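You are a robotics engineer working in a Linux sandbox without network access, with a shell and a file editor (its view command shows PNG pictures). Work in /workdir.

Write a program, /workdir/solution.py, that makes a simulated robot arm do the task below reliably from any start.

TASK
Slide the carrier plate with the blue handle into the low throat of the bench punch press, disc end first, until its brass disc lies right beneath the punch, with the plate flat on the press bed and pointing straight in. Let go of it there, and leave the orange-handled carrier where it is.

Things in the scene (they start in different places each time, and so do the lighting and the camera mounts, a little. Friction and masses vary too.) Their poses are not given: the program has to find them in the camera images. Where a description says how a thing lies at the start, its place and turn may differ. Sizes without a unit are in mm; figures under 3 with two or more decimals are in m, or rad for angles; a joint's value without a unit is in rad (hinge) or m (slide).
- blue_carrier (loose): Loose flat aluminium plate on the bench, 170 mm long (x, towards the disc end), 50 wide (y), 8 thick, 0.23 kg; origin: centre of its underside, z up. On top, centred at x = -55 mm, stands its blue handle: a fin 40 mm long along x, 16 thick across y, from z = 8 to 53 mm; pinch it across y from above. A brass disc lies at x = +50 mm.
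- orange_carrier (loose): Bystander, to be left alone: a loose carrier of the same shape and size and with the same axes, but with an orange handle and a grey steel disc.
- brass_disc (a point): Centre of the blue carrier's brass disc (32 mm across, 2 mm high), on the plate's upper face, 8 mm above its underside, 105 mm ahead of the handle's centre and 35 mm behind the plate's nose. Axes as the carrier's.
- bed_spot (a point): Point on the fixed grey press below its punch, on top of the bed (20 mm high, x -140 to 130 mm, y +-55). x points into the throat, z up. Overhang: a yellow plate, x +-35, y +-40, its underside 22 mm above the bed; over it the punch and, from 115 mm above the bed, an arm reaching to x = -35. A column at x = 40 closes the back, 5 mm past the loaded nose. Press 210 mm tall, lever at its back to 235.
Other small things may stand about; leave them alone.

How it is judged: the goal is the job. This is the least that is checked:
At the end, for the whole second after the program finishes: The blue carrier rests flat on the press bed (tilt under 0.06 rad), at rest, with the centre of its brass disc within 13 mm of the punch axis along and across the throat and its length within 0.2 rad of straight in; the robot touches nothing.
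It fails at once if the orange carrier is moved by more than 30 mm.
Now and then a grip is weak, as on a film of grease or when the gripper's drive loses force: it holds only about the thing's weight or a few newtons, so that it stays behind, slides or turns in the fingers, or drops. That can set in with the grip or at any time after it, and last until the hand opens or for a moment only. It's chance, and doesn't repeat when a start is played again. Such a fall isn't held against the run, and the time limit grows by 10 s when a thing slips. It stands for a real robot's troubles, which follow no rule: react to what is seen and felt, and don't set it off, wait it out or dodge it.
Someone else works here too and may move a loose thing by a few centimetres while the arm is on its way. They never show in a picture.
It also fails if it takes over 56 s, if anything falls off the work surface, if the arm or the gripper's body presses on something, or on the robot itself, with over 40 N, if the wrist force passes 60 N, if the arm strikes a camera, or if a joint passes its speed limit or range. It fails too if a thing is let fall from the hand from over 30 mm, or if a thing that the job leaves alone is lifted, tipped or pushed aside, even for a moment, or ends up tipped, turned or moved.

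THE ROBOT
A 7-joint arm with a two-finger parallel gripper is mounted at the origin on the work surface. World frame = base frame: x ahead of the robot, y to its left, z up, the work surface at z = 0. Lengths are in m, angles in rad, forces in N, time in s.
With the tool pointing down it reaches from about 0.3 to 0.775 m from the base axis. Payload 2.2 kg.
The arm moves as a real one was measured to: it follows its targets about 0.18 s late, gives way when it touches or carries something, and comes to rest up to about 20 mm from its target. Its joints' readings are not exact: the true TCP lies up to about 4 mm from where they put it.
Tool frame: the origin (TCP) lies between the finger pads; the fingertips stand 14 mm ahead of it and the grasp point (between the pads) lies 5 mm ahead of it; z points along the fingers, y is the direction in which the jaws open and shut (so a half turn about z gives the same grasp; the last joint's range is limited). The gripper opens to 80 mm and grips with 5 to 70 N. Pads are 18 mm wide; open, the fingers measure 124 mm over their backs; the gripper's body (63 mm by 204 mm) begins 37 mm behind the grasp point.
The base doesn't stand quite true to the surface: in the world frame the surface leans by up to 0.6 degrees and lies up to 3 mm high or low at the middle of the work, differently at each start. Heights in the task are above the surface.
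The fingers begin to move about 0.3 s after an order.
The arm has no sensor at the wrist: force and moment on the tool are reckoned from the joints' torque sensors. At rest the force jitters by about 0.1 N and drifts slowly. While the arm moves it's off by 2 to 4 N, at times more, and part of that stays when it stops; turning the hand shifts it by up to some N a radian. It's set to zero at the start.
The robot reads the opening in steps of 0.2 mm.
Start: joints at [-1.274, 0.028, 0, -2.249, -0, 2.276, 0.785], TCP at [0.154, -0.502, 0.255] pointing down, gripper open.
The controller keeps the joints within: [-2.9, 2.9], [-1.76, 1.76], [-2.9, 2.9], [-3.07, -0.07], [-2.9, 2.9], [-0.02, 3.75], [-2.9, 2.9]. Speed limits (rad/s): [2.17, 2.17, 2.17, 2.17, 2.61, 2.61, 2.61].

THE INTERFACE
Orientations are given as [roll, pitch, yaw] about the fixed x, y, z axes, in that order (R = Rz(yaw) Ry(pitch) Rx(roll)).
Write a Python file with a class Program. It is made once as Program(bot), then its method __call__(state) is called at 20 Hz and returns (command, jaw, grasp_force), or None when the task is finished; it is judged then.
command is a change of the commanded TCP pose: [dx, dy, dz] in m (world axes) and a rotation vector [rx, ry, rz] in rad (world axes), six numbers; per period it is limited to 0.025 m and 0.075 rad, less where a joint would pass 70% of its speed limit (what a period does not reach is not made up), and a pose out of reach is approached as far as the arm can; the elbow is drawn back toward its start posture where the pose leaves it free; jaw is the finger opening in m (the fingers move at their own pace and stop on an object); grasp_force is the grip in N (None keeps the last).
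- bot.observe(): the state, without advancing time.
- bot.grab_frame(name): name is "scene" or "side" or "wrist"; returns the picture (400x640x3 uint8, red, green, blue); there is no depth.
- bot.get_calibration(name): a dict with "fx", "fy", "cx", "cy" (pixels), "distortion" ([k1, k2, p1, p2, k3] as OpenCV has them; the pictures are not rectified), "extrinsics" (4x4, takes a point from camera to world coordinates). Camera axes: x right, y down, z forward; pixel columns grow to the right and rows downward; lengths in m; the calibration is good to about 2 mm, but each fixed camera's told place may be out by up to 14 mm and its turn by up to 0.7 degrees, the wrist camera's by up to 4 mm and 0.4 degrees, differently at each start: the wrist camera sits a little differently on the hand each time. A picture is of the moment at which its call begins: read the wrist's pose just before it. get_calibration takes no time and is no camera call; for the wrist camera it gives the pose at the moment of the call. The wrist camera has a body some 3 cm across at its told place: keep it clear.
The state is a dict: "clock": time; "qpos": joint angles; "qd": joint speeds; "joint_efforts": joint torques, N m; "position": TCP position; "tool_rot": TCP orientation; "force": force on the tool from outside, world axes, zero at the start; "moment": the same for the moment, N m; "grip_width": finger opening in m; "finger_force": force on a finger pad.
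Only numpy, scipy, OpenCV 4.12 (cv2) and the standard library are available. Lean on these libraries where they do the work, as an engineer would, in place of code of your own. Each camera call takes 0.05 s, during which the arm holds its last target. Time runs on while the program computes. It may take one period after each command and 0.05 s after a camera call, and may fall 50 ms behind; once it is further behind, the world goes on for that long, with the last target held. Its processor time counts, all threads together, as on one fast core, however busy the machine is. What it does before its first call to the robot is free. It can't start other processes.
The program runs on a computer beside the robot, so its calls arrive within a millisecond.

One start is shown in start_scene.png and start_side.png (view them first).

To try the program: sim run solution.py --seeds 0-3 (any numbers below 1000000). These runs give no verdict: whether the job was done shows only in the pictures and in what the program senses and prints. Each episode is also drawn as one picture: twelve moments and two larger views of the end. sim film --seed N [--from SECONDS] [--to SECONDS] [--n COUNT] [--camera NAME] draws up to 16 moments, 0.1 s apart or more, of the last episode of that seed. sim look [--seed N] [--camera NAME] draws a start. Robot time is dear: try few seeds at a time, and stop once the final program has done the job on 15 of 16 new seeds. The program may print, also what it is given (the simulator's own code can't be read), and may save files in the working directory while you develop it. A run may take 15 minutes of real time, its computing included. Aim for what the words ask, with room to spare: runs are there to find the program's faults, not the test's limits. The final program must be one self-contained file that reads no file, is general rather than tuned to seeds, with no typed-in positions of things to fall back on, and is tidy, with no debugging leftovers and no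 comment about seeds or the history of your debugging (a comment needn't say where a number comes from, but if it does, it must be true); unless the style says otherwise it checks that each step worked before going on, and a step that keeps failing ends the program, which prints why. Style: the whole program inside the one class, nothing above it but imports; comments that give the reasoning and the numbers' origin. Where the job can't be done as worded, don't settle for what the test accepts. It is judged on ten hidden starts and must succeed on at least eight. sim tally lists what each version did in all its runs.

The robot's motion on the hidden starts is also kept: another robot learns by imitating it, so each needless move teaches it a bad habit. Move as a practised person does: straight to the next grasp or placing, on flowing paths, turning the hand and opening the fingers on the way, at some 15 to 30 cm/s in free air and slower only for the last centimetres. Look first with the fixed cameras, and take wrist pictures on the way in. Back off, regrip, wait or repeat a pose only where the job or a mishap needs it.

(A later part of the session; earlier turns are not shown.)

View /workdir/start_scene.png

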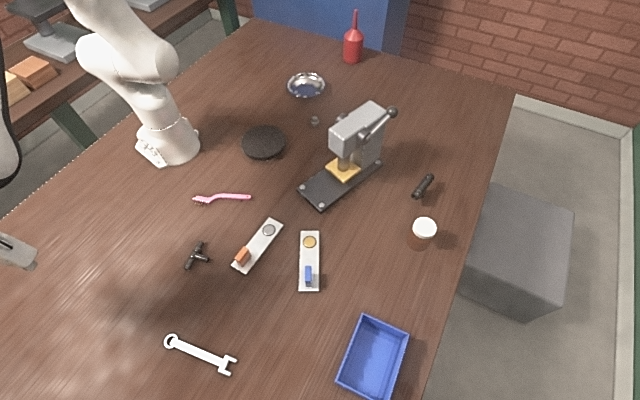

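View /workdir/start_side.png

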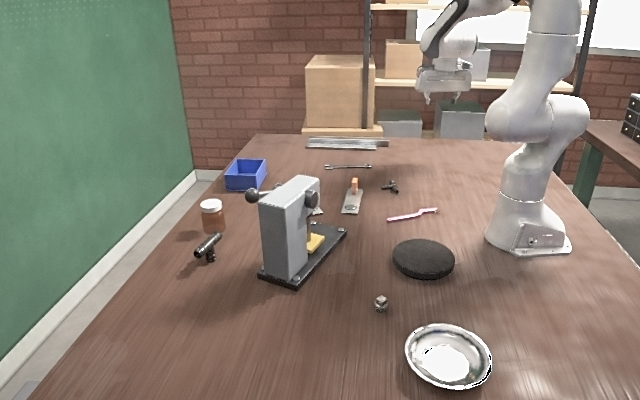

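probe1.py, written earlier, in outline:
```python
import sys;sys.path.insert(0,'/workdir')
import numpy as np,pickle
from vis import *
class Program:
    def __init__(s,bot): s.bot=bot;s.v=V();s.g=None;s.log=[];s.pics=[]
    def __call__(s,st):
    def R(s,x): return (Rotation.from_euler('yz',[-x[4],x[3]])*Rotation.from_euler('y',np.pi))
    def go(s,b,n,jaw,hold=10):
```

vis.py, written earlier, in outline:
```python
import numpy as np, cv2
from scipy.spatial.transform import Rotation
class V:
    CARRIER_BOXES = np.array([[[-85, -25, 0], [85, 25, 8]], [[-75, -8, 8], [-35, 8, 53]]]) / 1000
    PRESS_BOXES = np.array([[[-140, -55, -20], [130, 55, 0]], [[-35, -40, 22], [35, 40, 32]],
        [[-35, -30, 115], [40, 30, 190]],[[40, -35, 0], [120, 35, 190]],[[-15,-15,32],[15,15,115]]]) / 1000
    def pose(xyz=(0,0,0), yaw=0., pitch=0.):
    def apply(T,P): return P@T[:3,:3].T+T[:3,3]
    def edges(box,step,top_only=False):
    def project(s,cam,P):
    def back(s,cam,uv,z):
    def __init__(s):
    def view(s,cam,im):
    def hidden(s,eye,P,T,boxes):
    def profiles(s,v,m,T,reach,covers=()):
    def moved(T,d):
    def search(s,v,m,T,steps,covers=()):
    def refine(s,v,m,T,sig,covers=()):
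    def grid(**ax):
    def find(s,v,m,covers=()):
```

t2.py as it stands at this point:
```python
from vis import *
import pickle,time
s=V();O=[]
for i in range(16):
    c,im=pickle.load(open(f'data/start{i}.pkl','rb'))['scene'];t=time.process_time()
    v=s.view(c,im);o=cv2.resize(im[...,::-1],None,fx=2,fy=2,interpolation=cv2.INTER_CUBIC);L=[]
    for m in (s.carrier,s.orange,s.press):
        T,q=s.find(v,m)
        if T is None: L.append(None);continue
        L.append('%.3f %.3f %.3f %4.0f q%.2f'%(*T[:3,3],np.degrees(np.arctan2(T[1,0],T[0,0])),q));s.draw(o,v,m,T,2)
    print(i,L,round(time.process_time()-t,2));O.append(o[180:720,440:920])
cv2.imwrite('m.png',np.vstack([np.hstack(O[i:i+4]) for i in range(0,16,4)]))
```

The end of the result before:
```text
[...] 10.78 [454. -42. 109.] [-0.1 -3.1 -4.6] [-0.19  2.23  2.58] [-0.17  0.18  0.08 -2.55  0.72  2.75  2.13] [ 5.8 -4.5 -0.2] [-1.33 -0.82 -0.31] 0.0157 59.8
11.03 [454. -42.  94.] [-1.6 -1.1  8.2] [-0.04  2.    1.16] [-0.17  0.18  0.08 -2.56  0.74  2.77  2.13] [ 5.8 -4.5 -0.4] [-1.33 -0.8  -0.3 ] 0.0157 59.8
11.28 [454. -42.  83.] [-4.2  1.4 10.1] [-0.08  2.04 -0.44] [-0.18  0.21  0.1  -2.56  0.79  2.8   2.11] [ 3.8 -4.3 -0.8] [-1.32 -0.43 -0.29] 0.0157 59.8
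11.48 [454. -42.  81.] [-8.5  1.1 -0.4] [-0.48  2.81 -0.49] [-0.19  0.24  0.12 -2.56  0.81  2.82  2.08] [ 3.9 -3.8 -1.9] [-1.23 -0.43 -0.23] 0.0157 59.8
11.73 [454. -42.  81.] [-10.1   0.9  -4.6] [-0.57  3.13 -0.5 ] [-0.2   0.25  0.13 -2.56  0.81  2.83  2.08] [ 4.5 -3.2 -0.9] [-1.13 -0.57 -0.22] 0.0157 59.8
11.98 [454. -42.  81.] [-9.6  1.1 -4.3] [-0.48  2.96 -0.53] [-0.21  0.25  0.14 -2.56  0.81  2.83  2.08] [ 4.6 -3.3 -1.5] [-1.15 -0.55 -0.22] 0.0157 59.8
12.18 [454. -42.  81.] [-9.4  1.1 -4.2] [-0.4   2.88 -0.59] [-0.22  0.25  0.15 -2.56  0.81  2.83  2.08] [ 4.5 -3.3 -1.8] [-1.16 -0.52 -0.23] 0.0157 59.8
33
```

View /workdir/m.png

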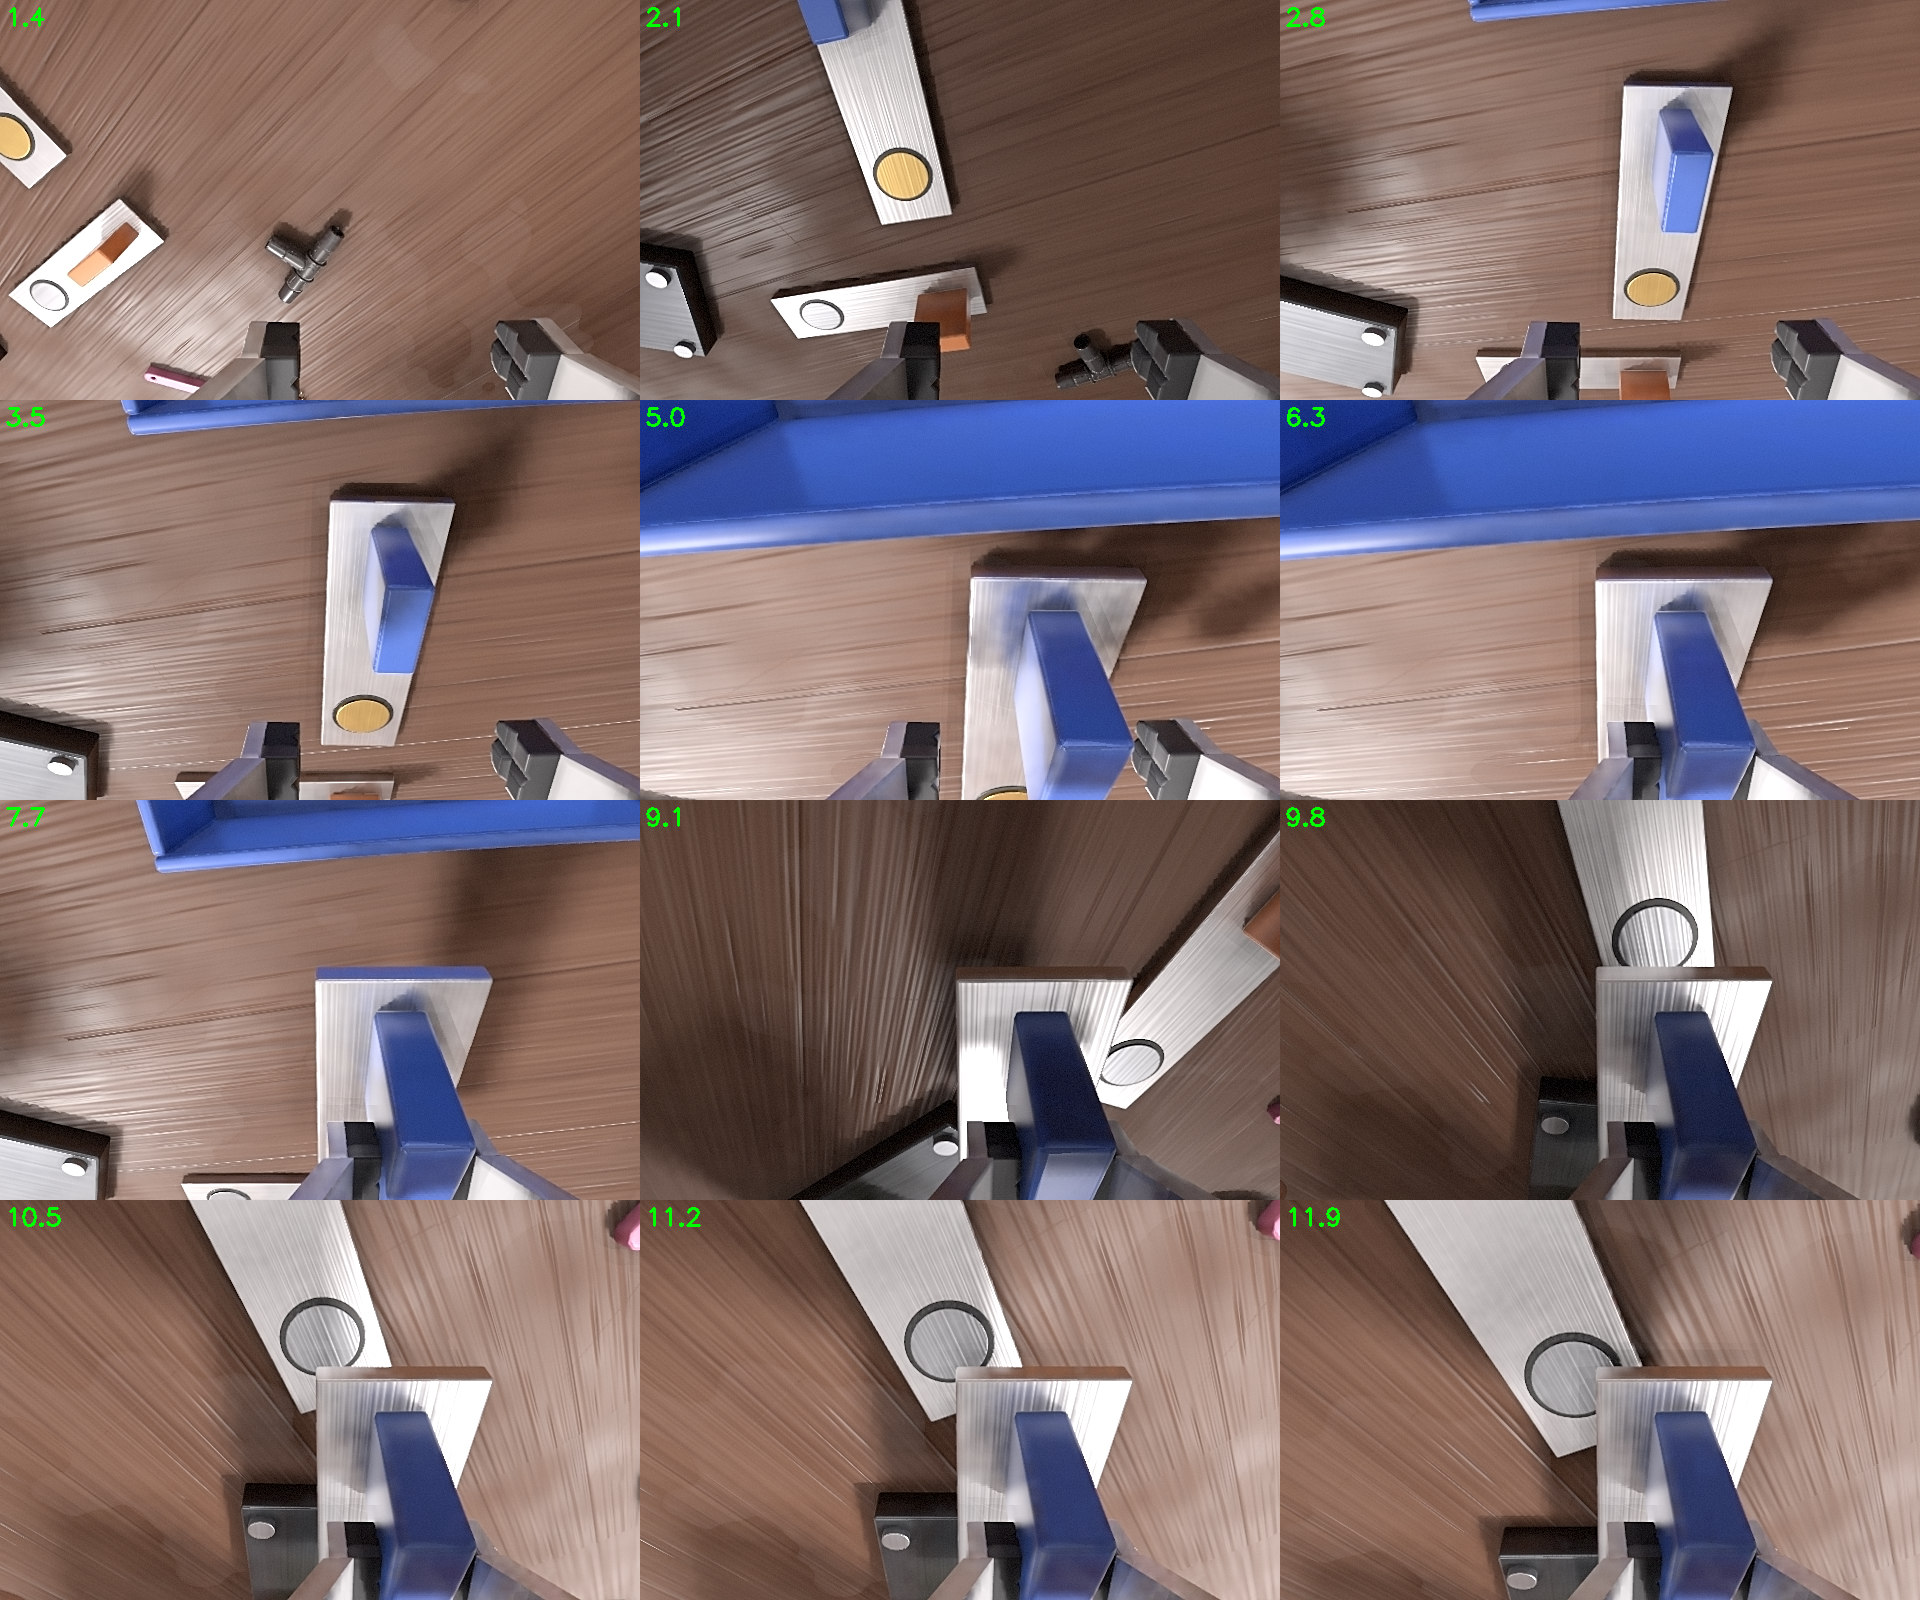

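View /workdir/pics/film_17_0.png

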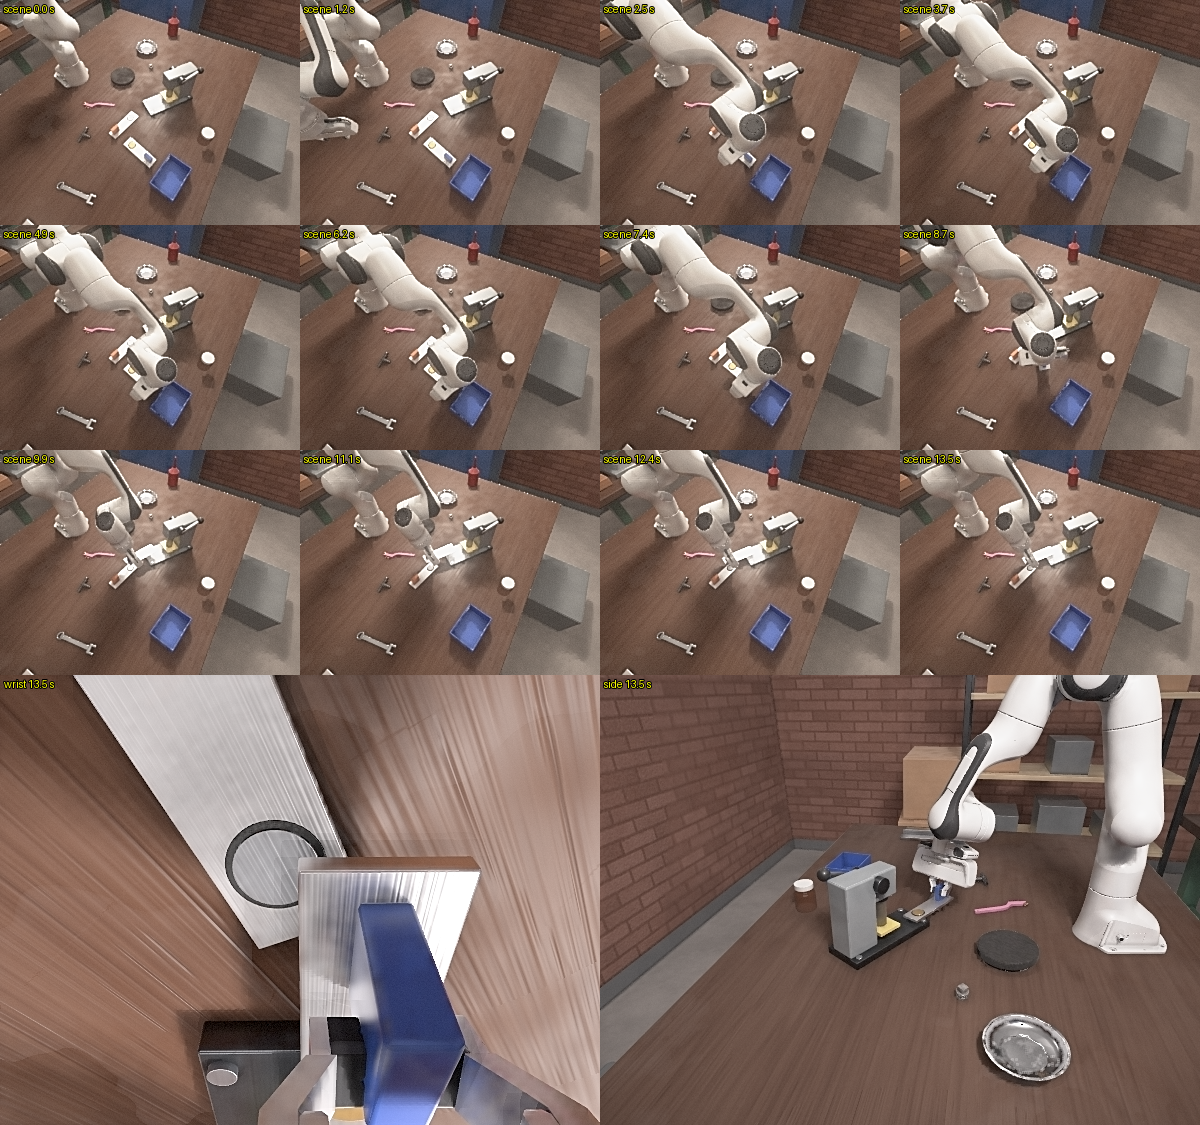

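```bash
cd /workdir; cat > probe2.py <<'E'
import sys;sys.path.insert(0,'/workdir')
import probe1,numpy as np
class Program(probe1.Program):
    def run(s):
        s.C=s.P=np.zeros((4,4))
        s.x=np.r_[s.st['position'],s.st['tool_rot'][2]+np.pi,0];r=np.radians
        yield from s.go([.58,-.1,.15,r(50),0],44,.06,4)
        yield from s.go([.58,-.1,.15,r(15),0],24,.06,20)
        yield from s.go([.58,-.1,.15,r(50),.3],20,.06,10)
        yield from s.go([.40,-.1,.12,r(-10),.3],36,.06,20)
        yield from s.go([.45,-.05,.12,r(70),.3],36,.06,10)
E
sim run probe2.py --seeds 4; sed -e 's/p1_598/p1_0/' -e '/^I=/d' -e '/^cv2/d' t3.py > t4.py; python3 t4.py | cut -c1-150
```

```text
seed 4: ran (14.3 s)
  peaks (forces smoothed over 0.04 s; joint_speed as a share of its limit): {'wrist_N': 1.48, 'joint_speed': 0.67}
seed 4 drawn, picture: /workdir/pics/film_18_4.png
1 run
0.00 [ 154. -500.  253.] [-0.7 -0.6  0.2] [0.35 0.11 0.15] [-1.27  0.03  0.   -2.25  0.    2.28  0.79] [0. 0. 0.] [ 0.01 -0.01  0.01] 0.0806 0.0
0.20 [ 168. -486.  249.] [-15.2 -14.1   3.5] [0.39 0.11 3.58] [-1.27  0.03  0.   -2.25 -0.    2.28  0.79] [-0.3 -0.5  0.5] [-0.05  0.05  0.01] 0.0806 
0.45 [ 199. -457.  242.] [-34.2 -34.1   4.6] [1.3  0.34 8.65] [-1.26  0.03  0.01 -2.27 -0.    2.28  0.83] [-0.6 -0.1  0.5] [-0.02  0.07 -0.  ] 0.0697 
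0.70 [ 243. -416.  231.] [-38.6 -45.7   2.9] [ 1.78  0.6  10.71] [-1.21  0.01  0.05 -2.32 -0.    2.32  1.01] [ 0.8  2.7 -0.7] [ 0.38 -0.13 -0.17] 0.06
0.90 [ 295. -367.  219.] [-53.7 -61.    7.7] [ 1.68  0.88 15.34] [-1.16 -0.01  0.1  -2.37  0.    2.35  1.18] [ 2.1  0.7 -0.8] [ 0.06 -0.4  -0.16] 0.05
1.15 [ 352. -314.  205.] [-52.6 -58.4   8.7] [ 1.24  1.35 16.4 ] [-1.07 -0.02  0.18 -2.43  0.    2.39  1.47] [-0.   0.2  0.5] [ 0.   -0.01  0.02] 0.05
1.40 [ 410. -260.  191.] [-51.7 -50.4  13.1] [ 0.38  1.06 14.39] [-0.97 -0.02  0.26 -2.46 -0.    2.43  1.8 ] [1.1 2.2 2.1] [ 0.4  -0.09 -0.09] 0.0599 
1.60 [ 465. -208.  178.] [-65.4 -52.7  17.3] [ 0.36  0.39 16.25] [-0.89  0.01  0.31 -2.46 -0.    2.46  2.05] [-1.7  1.4  0.5] [0.22 0.19 0.04] 0.0599 
1.85 [ 513. -163.  166.] [-59.5 -38.6  14.2] [ 0.15  0.5  13.8 ] [-0.77  0.09  0.35 -2.4  -0.05  2.48  2.38] [-0.3  3.1 -0.3] [ 0.42  0.02 -0.01] 0.05
2.10 [ 551. -127.  157.] [-45.7 -26.5  11.4] [0.21 0.   9.82] [-0.64  0.2   0.35 -2.29 -0.11  2.48  2.67] [0.7 3.5 1.2] [ 0.54 -0.08 -0.03] 0.0599 0.0
2.30 [ 574. -105.  151.] [-37.2 -19.4   7.3] [ 0.82 -0.61  8.35] [-0.54  0.28  0.31 -2.22 -0.12  2.48  2.81] [-2.   5.1  0.3] [0.75 0.27 0.1 ] 0.0599 
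2.55 [ 580. -100.  150.] [-14.5  -2.9  -2. ] [ 0.   -0.73  4.19] [-0.29  0.34  0.11 -2.14 -0.06  2.48  2.87] [-0.1  4.9  0.1] [0.71 0.02 0.04] 0.0599 
2.80 [ 580. -100.  150.] [-5.6  3.2 -4.1] [-0.58 -0.79  3.09] [-0.2   0.36  0.03 -2.11 -0.03  2.48  2.88] [-0.8  6.1  0.9] [0.94 0.11 0.06] 0.0599 0.0
3.00 [ 580. -100.  150.] [-5.8 -1.5 -3.5] [-0.73 -0.78  8.33] [-0.19  0.36  0.02 -2.11 -0.02  2.48  2.88] [0.4 6.3 0.5] [ 0.95 -0.09 -0.01] 0.0599 0.0
3.25 [ 580. -100.  150.] [-6.6 -2.5 -3.5] [-0.22 -0.63 13.98] [-0.04  0.36 -0.14 -2.11  0.08  2.47  2.88] [0.9 5.6 0.5] [ 0.8  -0.14 -0.  ] 0.0599 0.0
3.50 [ 580. -100.  150.] [-9.5 -0.3 -5.4] [ 1.   -0.07 14.8 ] [ 0.27  0.4  -0.45 -2.1   0.29  2.45  2.88] [4.  4.4 1.1] [ 0.75 -0.67 -0.23] 0.0599 0.0
3.70 [ 580. -100.  150.] [-10.8   1.6  -6.2] [ 1.62  0.09 17.65] [ 0.5   0.46 -0.69 -2.1   0.46  2.41  2.88] [3.8 5.5 0.8] [ 0.79 -0.61 -0.11] 0.0599 
3.95 [ 580. -100.  150.] [-11.9   0.7  -6. ] [ 2.16  0.25 12.13] [ 0.74  0.6  -0.95 -2.08  0.7   2.31  2.88] [2.5 7.2 0.8] [ 1.01 -0.43  0.08] 0.0599 
4.20 [ 580. -100.  150.] [-10.3   0.3  -4.2] [2.36 0.09 4.14] [ 0.87  0.74 -1.12 -2.05  0.88  2.2   2.88] [2.  6.1 0.7] [ 0.88 -0.36  0.08] 0.0599 0.0
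4.40 [ 580. -100.  150.] [-6.8 -0.2 -4.9] [-0.    0.27  2.88] [ 0.9   0.8  -1.16 -2.03  0.93  2.17  2.88] [2.1 6.1 0.8] [ 0.88 -0.35  0.11] 0.0599 0.0
4.65 [ 580. -100.  150.] [-5.9 -1.8 -4.5] [-0.67  0.33  2.76] [ 0.9   0.81 -1.16 -2.03  0.93  2.17  2.88] [2.5 6.7 0.5] [ 0.98 -0.41  0.11] 0.0599 0.0
4.90 [ 580. -100.  150.] [-6.  -2.5 -3.9] [-0.68  0.29  2.64] [ 0.9   0.81 -1.17 -2.03  0.93  2.17  2.88] [2.8 6.7 0.3] [ 0.99 -0.45  0.1 ] 0.0599 0.0
5.10 [ 580. -100.  150.] [-6.  -2.4 -3.9] [-0.67  0.3   2.64] [ 0.9   0.81 -1.17 -2.03  0.93  2.17  2.88] [2.8 6.8 0.4] [ 0.98 -0.44  0.1 ] 0.0599 0.0
5.35 [ 580. -100.  150.] [-6.  -2.4 -3.9] [-0.73  0.5   2.2 ] [ 0.9   0.81 -1.17 -2.03  0.93  2.17  2.88] [2.8 6.7 0.4] [ 1.01 -0.45  0.1 ] 0.0599 0.0
5.55 [ 580. -100.  150.] [-5.9 -2.4 -3.9] [-2.12  4.67 -6.95] [ 0.9   0.81 -1.17 -2.03  0.93  2.17  2.88] [2.7 6.6 0.4] [ 0.97 -0.43  0.1 ] 0.0599 0.0
5.80 [ 580. -100.  150.] [-2.3 -1.4 -3.1] [ -5.     9.65 -17.07] [ 0.9   0.81 -1.17 -2.03  0.96  2.18  2.8 ] [ 1.3  6.9 -0.4] [ 0.95 -0.14  0.16] 0.05
6.05 [ 580. -100.  150.] [ 1.5 -2.5 -8.5] [ -9.9    9.8  -16.84] [ 0.87  0.77 -1.11 -2.06  0.99  2.27  2.58] [ 2.5  7.3 -0.5] [ 0.95 -0.26  0.14] 0.05
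6.25 [ 580. -100.  150.] [ -0.   -4.7 -12.1] [-10.55   9.77 -16.72] [ 0.79  0.69 -1.03 -2.08  0.99  2.32  2.41] [2.7 5.9 1.7] [ 0.79 -0.29 -0.01] 0.05
6.50 [ 580. -100.  150.] [ -0.1  -6.9 -10.6] [-4.41  5.12 -6.2 ] [ 0.66  0.59 -0.91 -2.09  0.99  2.34  2.22] [0.9 3.1 0.5] [0.17 0.07 0.02] 0.0599 0.0
6.75 [ 580. -100.  150.] [ 2.  -4.5 -8. ] [-1.39  2.33 -1.85] [ 0.57  0.53 -0.82 -2.09  0.97  2.37  2.18] [1.5 2.  0.5] [-0.04  0.03 -0.07] 0.0599 0.0
6.95 [ 580. -100.  150.] [ 2.7 -2.1 -8.3] [-1.33  1.72 -0.25] [ 0.53  0.51 -0.77 -2.09  0.94  2.39  2.18] [1.8 1.7 1. ] [-0.04 -0.02 -0.1 ] 0.0599 0.0
7.20 [ 576. -100.  149.] [ 6.1 -2.5 -8.8] [-1.27  1.24  3.4 ] [ 0.47  0.48 -0.7  -2.1   0.9   2.42  2.18] [2.6 2.  1.1] [ 0.   -0.13 -0.17] 0.0599 0.0
7.45 [ 562. -100.  147.] [16.9 -3.9 -7.5] [-1.32  0.99  9.05] [ 0.42  0.45 -0.64 -2.12  0.87  2.46  2.21] [3.2 3.3 0.3] [ 0.13 -0.18 -0.19] 0.0599 0.0
7.65 [ 540. -100.  143.] [30.  -4.2 -5.8] [-1.37  0.96 15.77] [ 0.39  0.42 -0.6  -2.16  0.86  2.52  2.27] [ 3.   4.1 -1.2] [ 0.1  -0.05 -0.07] 0.0599 
7.90 [ 512. -100.  139.] [34.5 -4.2 -5.9] [-1.63  1.25 18.54] [ 0.38  0.36 -0.56 -2.26  0.86  2.62  2.38] [ 4.6  6.1 -1.4] [ 0.41 -0.21 -0.06] 0.0599 
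8.15 [ 483. -100.  134.] [34.2 -5.2 -5.8] [-2.16  1.8  17.99] [ 0.37  0.3  -0.53 -2.38  0.86  2.75  2.53] [ 3.7  6.6 -1.1] [ 0.59 -0.11  0.08] 0.0599 
8.35 [ 453. -100.  129.] [38.4 -4.8 -4.1] [-2.21  2.34 21.81] [ 0.37  0.25 -0.5  -2.47  0.86  2.84  2.65] [4.1 7.8 0.1] [ 0.89 -0.17  0.31] 0.0599 0.0
8.60 [ 428. -100.  125.] [30.4 -6.6 -4.3] [-1.97  2.59 18.65] [ 0.38  0.19 -0.49 -2.58  0.89  2.95  2.79] [ 4.4  6.1 -1.1] [ 0.7  -0.13  0.28] 0.0599 
8.85 [ 409. -100.  122.] [21.1 -5.1 -2.6] [-1.62  2.02 13.62] [ 0.6   0.17 -0.68 -2.66  1.01  3.01  2.86] [ 3.2  3.7 -0.8] [0.45 0.01 0.17] 0.0599 0.0
9.05 [ 400. -100.  120.] [14.8 -0.1 -1.4] [-1.12  1.65 10.84] [ 0.81  0.17 -0.85 -2.7   1.12  3.03  2.87] [ 4.4  5.2 -0.3] [ 0.67 -0.16  0.31] 0.0599 
9.30 [ 400. -100.  120.] [ 3.1  1.  -1.4] [-0.33  1.3   5.18] [ 0.96  0.17 -0.98 -2.72  1.19  3.03  2.88] [4.4 6.7 0.6] [ 0.92 -0.24  0.48] 0.0599 0.0
9.55 [ 400. -100.  120.] [ 1.7 -1.5 -0.9] [-0.3   1.22  4.07] [ 0.97  0.17 -1.   -2.72  1.19  3.03  2.88] [4.2 7.4 1.1] [ 1.02 -0.25  0.58] 0.0599 0.0
9.75 [ 400. -100.  120.] [ 1.7 -2.  -0.9] [-0.31  1.2   3.95] [ 0.97  0.17 -1.   -2.72  1.19  3.03  2.88] [4.5 7.2 1.1] [ 0.99 -0.28  0.55] 0.0599 0.0
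10.00 [ 400. -100.  120.] [ 1.7 -1.9 -0.9] [-0.3   1.2   3.94] [ 0.97  0.17 -1.   -2.72  1.19  3.03  2.88] [4.5 7.1 1.1] [ 0.97 -0.29  0.53] 0.0599 0.
10.25 [ 400. -100.  120.] [ 1.7 -1.9 -0.9] [-0.3   1.2   3.94] [ 0.97  0.17 -1.   -2.72  1.19  3.03  2.88] [4.5 7.1 1.1] [ 0.98 -0.28  0.54] 0.0599 0.
10.45 [401. -99. 120.] [ 0.7 -2.9 -0.9] [-0.31  1.2   1.19] [ 0.97  0.17 -1.   -2.72  1.19  3.03  2.88] [4.4 7.1 1.1] [ 0.97 -0.27  0.55] 0.0599 0.0
10.70 [405. -95. 120.] [-3.1 -6.3 -0.9] [-0.73  1.22 -8.56] [ 0.97  0.17 -1.   -2.72  1.19  3.03  2.87] [4.3 6.9 0.8] [ 0.95 -0.22  0.54] 0.0599 0.0
10.90 [411. -89. 120.] [-9.3 -9.1 -2.1] [ -2.28   1.56 -18.42] [ 0.97  0.17 -0.99 -2.72  1.19  3.03  2.8 ] [2.7 7.2 1.5] [ 1.   -0.08  0.54] 0.0599 0.
11.15 [419. -81. 120.] [-13.8  -9.1  -5.8] [ -3.1    2.25 -22.88] [ 0.92  0.17 -0.94 -2.71  1.19  2.99  2.63] [1.7 6.1 1.1] [0.79 0.07 0.39] 0.0599 0.
11.40 [427. -73. 120.] [-13.1  -9.2  -7.8] [ -3.     2.62 -22.01] [ 0.8   0.16 -0.86 -2.68  1.12  2.91  2.45] [0.3 7.  0.6] [0.82 0.31 0.51] 0.0599 0.
11.60 [435. -65. 120.] [-14.1 -11.4  -7.2] [ -2.75   2.19 -26.47] [ 0.73  0.15 -0.8  -2.66  1.06  2.85  2.32] [ 0.3  4.7 -0.9] [0.33 0.32 0.23] 0.0599
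11.85 [442. -58. 120.] [-11.7  -9.1  -5.9] [ -2.15   1.67 -22.16] [ 0.63  0.15 -0.73 -2.63  0.97  2.77  2.16] [ 1.6  3.7 -0.3] [ 0.15  0.06 -0.01] 0.0
12.10 [447. -53. 120.] [-9.3 -4.7 -3.5] [ -1.47   0.99 -14.62] [ 0.55  0.15 -0.66 -2.59  0.88  2.69  2.02] [ 2.1  2.7 -1.2] [-0.14 -0.04 -0.09] 0.0599
12.30 [450. -50. 120.] [-7.5 -2.8 -1.5] [ -1.13   0.34 -10.16] [ 0.5   0.15 -0.61 -2.57  0.84  2.65  1.95] [ 1.9  2.8 -1.1] [-0.14 -0.08 -0.15] 0.0599
12.55 [450. -50. 120.] [-4.4  0.4 -0.4] [-1.   -0.08 -2.3 ] [ 0.44  0.15 -0.55 -2.56  0.8   2.63  1.9 ] [ 1.3  3.6 -0.7] [-0.01 -0.01 -0.11] 0.0599 0.
12.80 [450. -50. 120.] [-4.3  1.  -1.5] [-0.98  0.12 -0.82] [ 0.38  0.15 -0.5  -2.56  0.79  2.63  1.9 ] [1.1 3.2 0.2] [ 0.03 -0.01 -0.1 ] 0.0599 0.0
36
```

```bash
cd /workdir; cat > t5.py <<'E'
import pickle,numpy as np,cv2
from vis import *
np.set_printoptions(precision=1,suppress=True,linewidth=200)
from scipy.signal import lfilter
for f in ('p1_598','p1_0'):
  log,pics,C,P=pickle.load(open(f'data/{f}.pkl','rb'))
  t=np.array([l[0]['clock'] for l in log]);X=np.array([l[1][:3] for l in log]);Y=np.array([l[0]['position'] for l in log])
  tt=np.arange(t[0],t[-1],.005);Xz=X[np.searchsorted(t,tt+1e-6)-1];R=[]
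  for d in np.arange(0,.24,.02):
    for tau in np.arange(.01,.24,.02):
        a=np.exp(-.005/tau);F=lfilter([1-a],[1,-a],Xz-Xz[0],axis=0)+Xz[0]
        e=Y-np.array([np.interp(t-d,tt,F[:,k]) for k in range(3)]).T
        R.append((np.std(e[3:]-e[:-3])*1000,e.std(0).mean()*1000,d*100,tau*100))
  print(np.array(sorted(R)[:4]).round(2).tolist())
log,pics,C,P=pickle.load(open('data/p1_598.pkl','rb'));s=V()
def desc(T): return (T[:3,3]*1000,Rotation.from_matrix(T[:3,:3]).as_euler('xyz',degrees=True))
print(desc(C),desc(P));O=[]
for st,c,im in pics[4:]:
    v=s.view(c,im);H=np.eye(4);H[:3,:3]=Rotation.from_euler('xyz',st['tool_rot']).as_matrix();H[:3,3]=st['position'];w=st['grip_width']/2
    F=np.array([[[-.011,w,-.008],[.011,w+.016,.015]],[[-.014,w,-.045],[.014,w+.026,-.004]]]);F=np.r_[F,np.sort(F*[1,-1,1],axis=1)]
    cov=[(H,F)];o=im[...,::-1].copy()
    if st['clock']<6.2:
        T,_=s.search(v,s.carrier,C,s.grid(x=(.012,13),y=(.012,13),yaw=(.04,3)),cov)
        T,q,_=s.refine(v,s.carrier,T,[.01,.01,.004,.005,.005,.05],cov);C=T;G=np.linalg.inv(H)@T
        print('%.1f'%st['clock'],'C',*desc(T),round(q,2),end=' ')
    else:
        T,q,_=s.refine(v,s.carrier,H@G,[.005,.001,.005,.005,.1,.005],cov)
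        print('%.1f'%st['clock'],'G',*desc(np.linalg.inv(H@G)@T),round(q,2),end=' ')
    s.draw(o,v,s.carrier,T,1,cov);cov.append((T,s.CARRIER_BOXES))
    T,_=s.search(v,s.press,P,s.grid(x=(.015,13),y=(.015,13)),cov)
    T,q,_=s.refine(v,s.press,T,[.01,.01,.003,.005,.005,.015],cov);s.draw(o,v,s.press,T,1,cov,(0,0,255))
    print('P',*desc(T),round(q,2));O.append(o)
I=[O[k] for k in (0,1,3,5,9,16,20,22,28)]
cv2.imwrite('m.png',np.vstack([np.hstack(I[i:i+3]) for i in range(0,9,3)]))
E
python3 t5.py
```

View /workdir/m.png

```text
[[1.53, 5.1, 18.0, 7.0], [1.54, 5.48, 18.0, 9.0], [1.55, 5.13, 14.0, 11.0], [1.55, 5.14, 16.0, 9.0]]
[[1.77, 4.13, 14.0, 9.0], [1.78, 4.49, 18.0, 7.0], [1.78, 4.53, 14.0, 11.0], [1.79, 4.57, 16.0, 9.0]]
(array([ 598.4, -205.4,    0.6]), array([ -0.,  -0., 169.])) (array([571.9, 144.3,  20.7]), array([ 0. , -0. , 57.7]))
1.8 C [ 599.8 -215.6   -1.6] [  0.   -0.  167.4] 0.95 P [560.5 140.4  20. ] [ 0.  -0.  57.6] 0.52
2.1 C [ 598.9 -214.3   -0.5] [  0.2  -0.  167.7] 0.85 P [564.9 139.4  20.1] [ 0.1 -0.  57.1] 0.55
2.5 C [ 599.3 -213.9    2.1] [  0.3  -0.  167.5] 0.79 P [564.7 141.1  20.4] [ 0.   0.  56.9] 0.46
2.8 C [ 599.6 -213.1    3.7] [  0.2   0.1 167.5] 0.78 P [560.5 144.6  20.3] [ 0.  -0.  57.2] 0.49
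3.2 C [ 599.8 -213.     3.5] [  0.2   0.2 167.5] 0.76 P [565.2 150.5  20.3] [ 0.  0. 57.] 0.61
3.5 C [ 599.8 -212.5    3.5] [  0.3   0.2 167.6] 0.72 P [552.3 141.2  20.5] [ 0.   0.  57.3] 0.52
3.9 C [ 600.1 -211.3    3. ] [  0.3  -0.  167.5] 0.65 P [571.9 144.3  20.7] [ 0.  -0.  57.7] 0
4.2 C [ 596.9 -210.2    2.5] [  0.4  -0.  167.4] 0.67 P [571.9 144.3  20.7] [ 0.  -0.  57.7] 0
4.6 C [ 599.9 -210.8    2.8] [  0.5  -0.  167.5] 0.68 P [571.9 144.3  20.7] [ 0.  -0.  57.7] 0
5.0 C [ 597.9 -210.4    2.7] [  0.5   0.  167.5] 0.63 P [571.9 144.3  20.7] [ 0.  -0.  57.7] 0
5.4 C [ 599.9 -210.6    2.9] [  0.5  -0.1 167.3] 0.62 P [571.9 144.3  20.7] [ 0.  -0.  57.7] 0
5.7 C [ 600.  -208.8    2.7] [  0.7  -0.1 168.8] 0.66 P [571.9 144.3  20.7] [ 0.  -0.  57.7] 0
6.3 G [-0.   0.  -0.1] [0.2 0.1 0. ] 0.67 P [571.9 144.3  20.7] [ 0.  -0.  57.7] 0
6.7 G [-0.1 -0.  -0.3] [0.2 0.3 0. ] 0.67 P [571.9 144.3  20.7] [ 0.  -0.  57.7] 0
7.0 G [-0.1  0.  -0.2] [0.1 0.2 0. ] 0.66 P [556.6 147.3  20.3] [ 0.   0.  57.3] 0.5
7.4 G [-0.1  0.  -0.4] [0.1 0.3 0. ] 0.68 P [556.5 147.3  20.2] [ 0.   0.  57.3] 0.52
7.7 G [-0.1  0.  -0.4] [0.1 0.3 0. ] 0.67 P [556.4 147.6  20.3] [ 0.   0.  57.3] 0.58
8.1 G [-0.   0.1 -0.5] [0.1 0.4 0. ] 0.68 P [555.9 147.4  20.8] [ 0.  -0.  57.5] 0.54
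8.4 G [ 0.1  0.2 -1.2] [0.1 0.6 0. ] 0.72 P [556.2 147.5  20.8] [ 0.   0.1 57.2] 0.6
8.8 G [ 0.   0.  -0.3] [ 0.1  0.2 -0. ] 0.52 P [575.1 127.4  18.2] [ 0.1  0.3 55.6] 0.88
9.1 G [-0.2  0.3 -2.7] [0.3 1.7 0. ] 0.62 P [573.7 125.4  20.3] [ 0.   0.2 56.1] 0.96
9.5 G [ 0.2  0.3 -1. ] [0.2 0.3 0.1] 0.61 P [586.8 145.8  21.4] [-0.1  0.1 56.5] 0.74
9.8 G [ 1.   0.2 -0.2] [ 0.2 -0.2  0. ] 0.63 P [580.2 135.8  20.5] [ 0.  -0.  57.1] 0.73
10.2 G [ 0.4  0.1 -0.1] [ 0.2 -0.2 -0. ] 0.61 P [583.  137.9  21.1] [ 0. -0. 57.] 0.92
10.5 G [ 0.2  0.1 -0.2] [0.1 0.1 0. ] 0.6 P [581.5 135.4  20.8] [ 0.  -0.  56.9] 0.71
10.9 G [ 0.3  0.1 -0.2] [0.1 0.1 0. ] 0.59 P [583.  137.8  21.1] [-0. -0. 57.] 0.95
11.2 G [ 0.5  0.1 -0.2] [ 0.2 -0.2  0. ] 0.63 P [582.6 137.9  21.6] [ 0.   0.  57.1] 0.92
11.6 G [0.3 0.1 0.3] [ 0.2 -0.5  0. ] 0.52 P [581.2 140.4  21. ] [ 0.   0.  57.7] 0.73
11.9 G [0.2 0.1 0.1] [ 0.2 -0.3  0. ] 0.53 P [581.4 140.7  20.8] [ 0.   0.  57.7] 0.83
```

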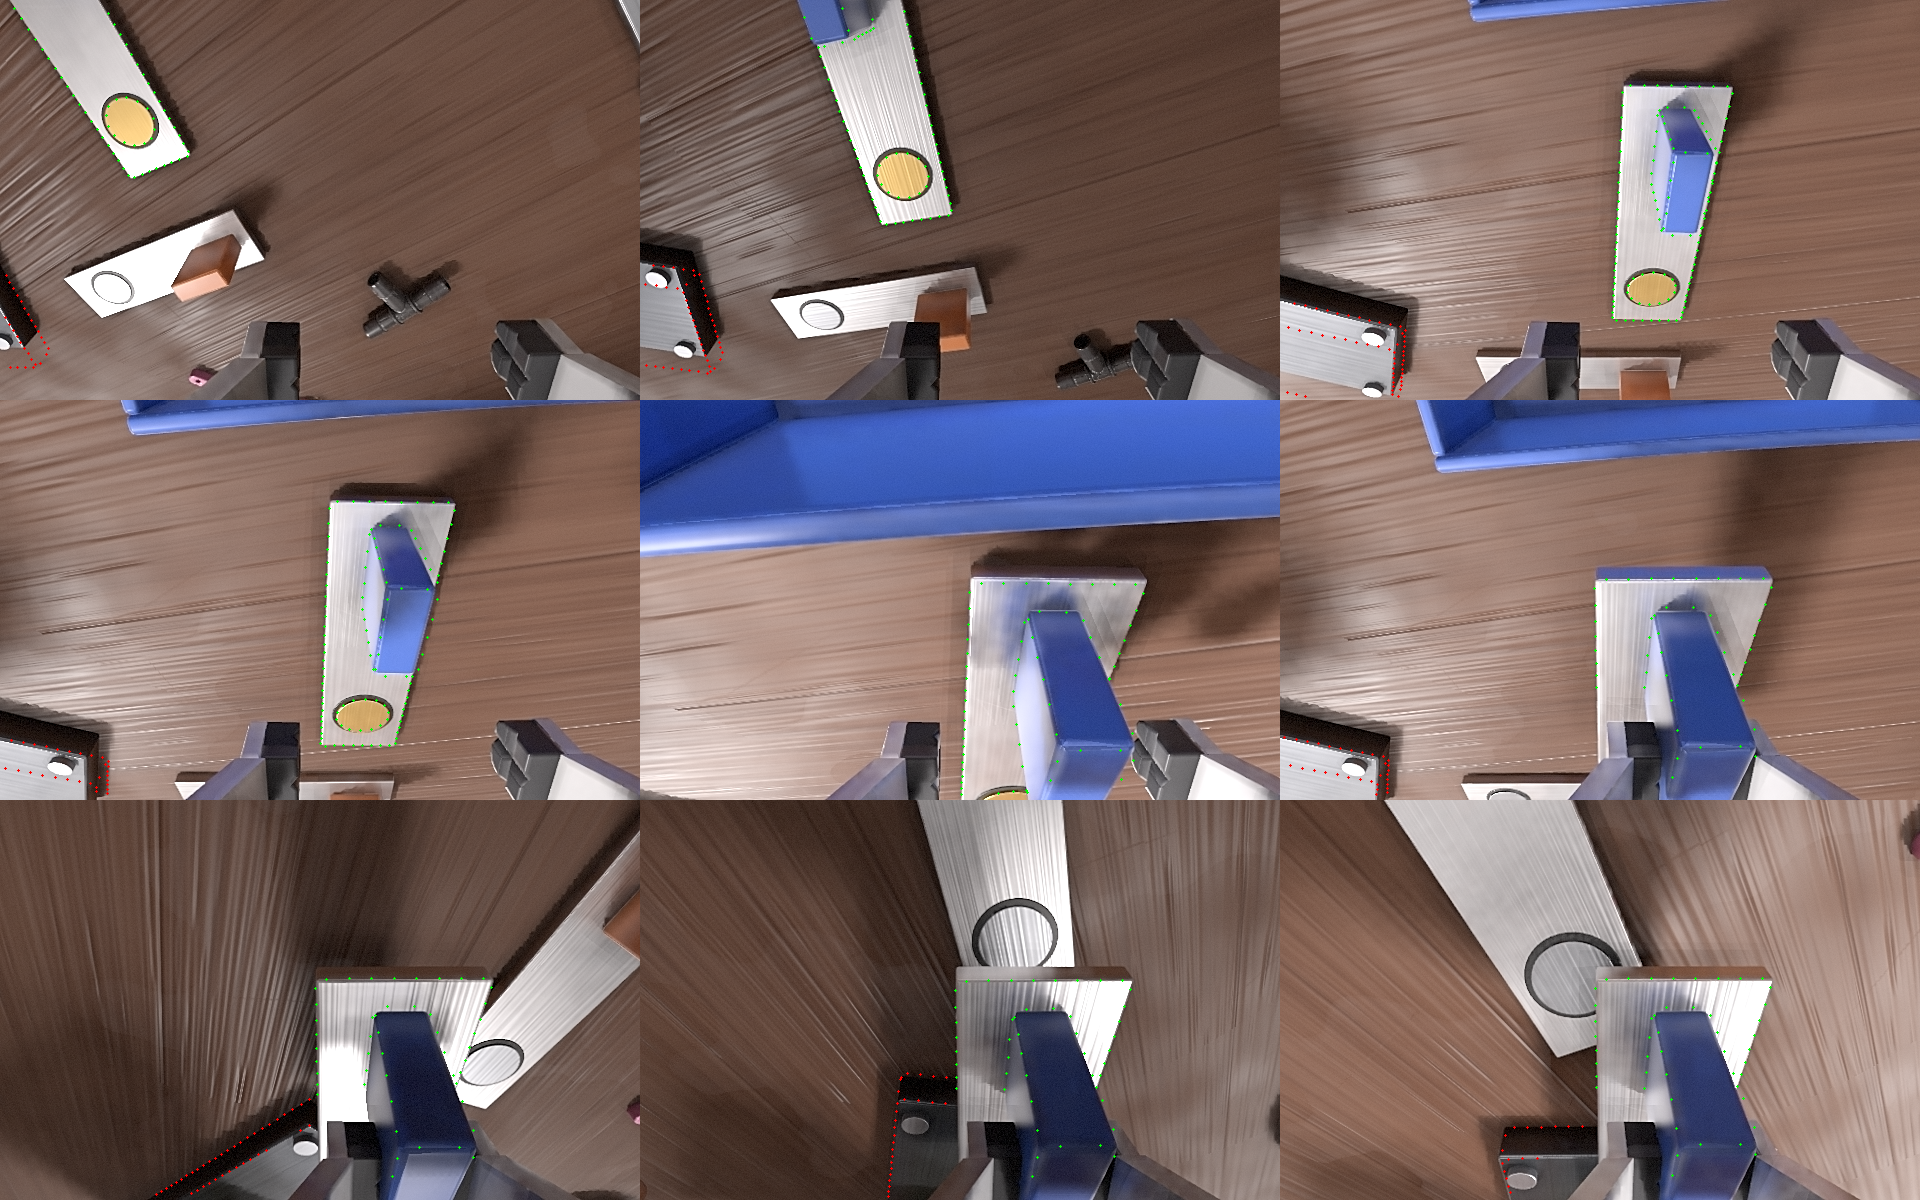

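```bash
cd /workdir; cat > t6.py <<'E'
import pickle,numpy as np,cv2
from vis import *
np.set_printoptions(precision=1,suppress=True,linewidth=200)
s=V();log,pics,C,P=pickle.load(open('data/p1_598.pkl','rb'))
P=s.pose([.583,.138,.021],np.radians(57));Fr=[]
for st,c,im in pics:
    if st['clock']<9.7: continue
    v=s.view(c,im);m=dict(s.press);e=m['edges'];m['edges']=e[(e[:,1]>.03)&(e[:,0]<-.06)&(e[:,2]<.01)]
    T,_=s.search(v,m,P,s.grid(x=(.004,9),y=(.004,9)));T,q,_=s.refine(v,m,T,[.01,.01,.002,.003,.003,.015]);Fr.append((v,T));print(T[:3,3]*1000,q)
a=np.linspace(0,2*np.pi,16,endpoint=False);c,n,o=np.cos(a),np.sin(a),0*a;R=[]
for z in (2,3,4,5,6):
 for r in (6,6.5,7,7.5,8):
  G=s.grid(x=(.006,13),y=(.006,13));m=dict(boxes=s.PRESS_BOXES,edges=np.c_[-.125+r*1e-3*c,.042+r*1e-3*n,o+z*1e-3,-n,c,o]);S=0
  for v,T in Fr:
    J,g=s.profiles(v,m,T,40)[:2];g=g/(g+.15);S=S+g[np.arange(len(J)),np.clip(np.rint(G@J.T).astype(int)+40,0,80)].mean(1)
  R.append((round(S.max()/len(Fr),3),z,r,(G[S.argmax(),:2]*1000+[-125,42]).tolist()))
print(*sorted(R)[::-1][:6],sep='\n')
Fr=[]
for i in range(16):
    if i in(4,7): continue
    v=s.view(*pickle.load(open(f'data/start{i}.pkl','rb'))['scene']);Fr.append((v,s.find(v,s.press)[0]))
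R=[]
for w in (25,28,30,32,35,38):
  for xb in (105,110,115,120,125,130):
    m=dict(boxes=s.PRESS_BOXES[:1],edges=s.edges(np.array([[-35,-w,115],[xb,w,190]])/1000,.008,True))
    R.append((round(np.mean([s.search(v,m,T,s.grid(x=(.002,3),y=(.002,3)))[1] for v,T in Fr]),3),w,xb))
print(*sorted(R)[::-1][:5],sep='\n')
R=[]
for t in (26,28,30,32,34,36):
    m=dict(boxes=s.PRESS_BOXES[2:],edges=s.edges(np.array([[-35,-40,22],[35,40,t]])/1000,.008,True))
    print(t,round(np.mean([s.search(v,m,T,np.zeros((1,6)))[1] for v,T in Fr]),3))
E
python3 t6.py
```

```text
[587.1 138.9  21. ] 0.09666291
[584.9 136.8  21. ] 0.08950778
[585.2 136.6  21. ] 0.08640793
[583.4 133.4  21. ] 0.0836965
[584.5 130.7  20.9] 0.10803963
[589.3 138.3  20.9] 0.15926033
[581.3 142.7  21.1] 0.08085874
(np.float32(0.277), 2, 6, [-120.0, 36.0])
(np.float32(0.274), 3, 7, [-119.0, 36.0])
(np.float32(0.273), 5, 8, [-119.0, 36.0])
(np.float32(0.273), 3, 7.5, [-119.0, 36.0])
(np.float32(0.273), 2, 8, [-119.0, 36.0])
(np.float32(0.272), 6, 6.5, [-119.0, 36.0])
(np.float32(0.607), 32, 130)
(np.float32(0.596), 32, 125)
(np.float32(0.591), 30, 130)
(np.float32(0.579), 30, 125)
(np.float32(0.566), 35, 130)
26 0.6
28 0.609
30 0.617
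32 0.618
34 0.601
36 0.568
```

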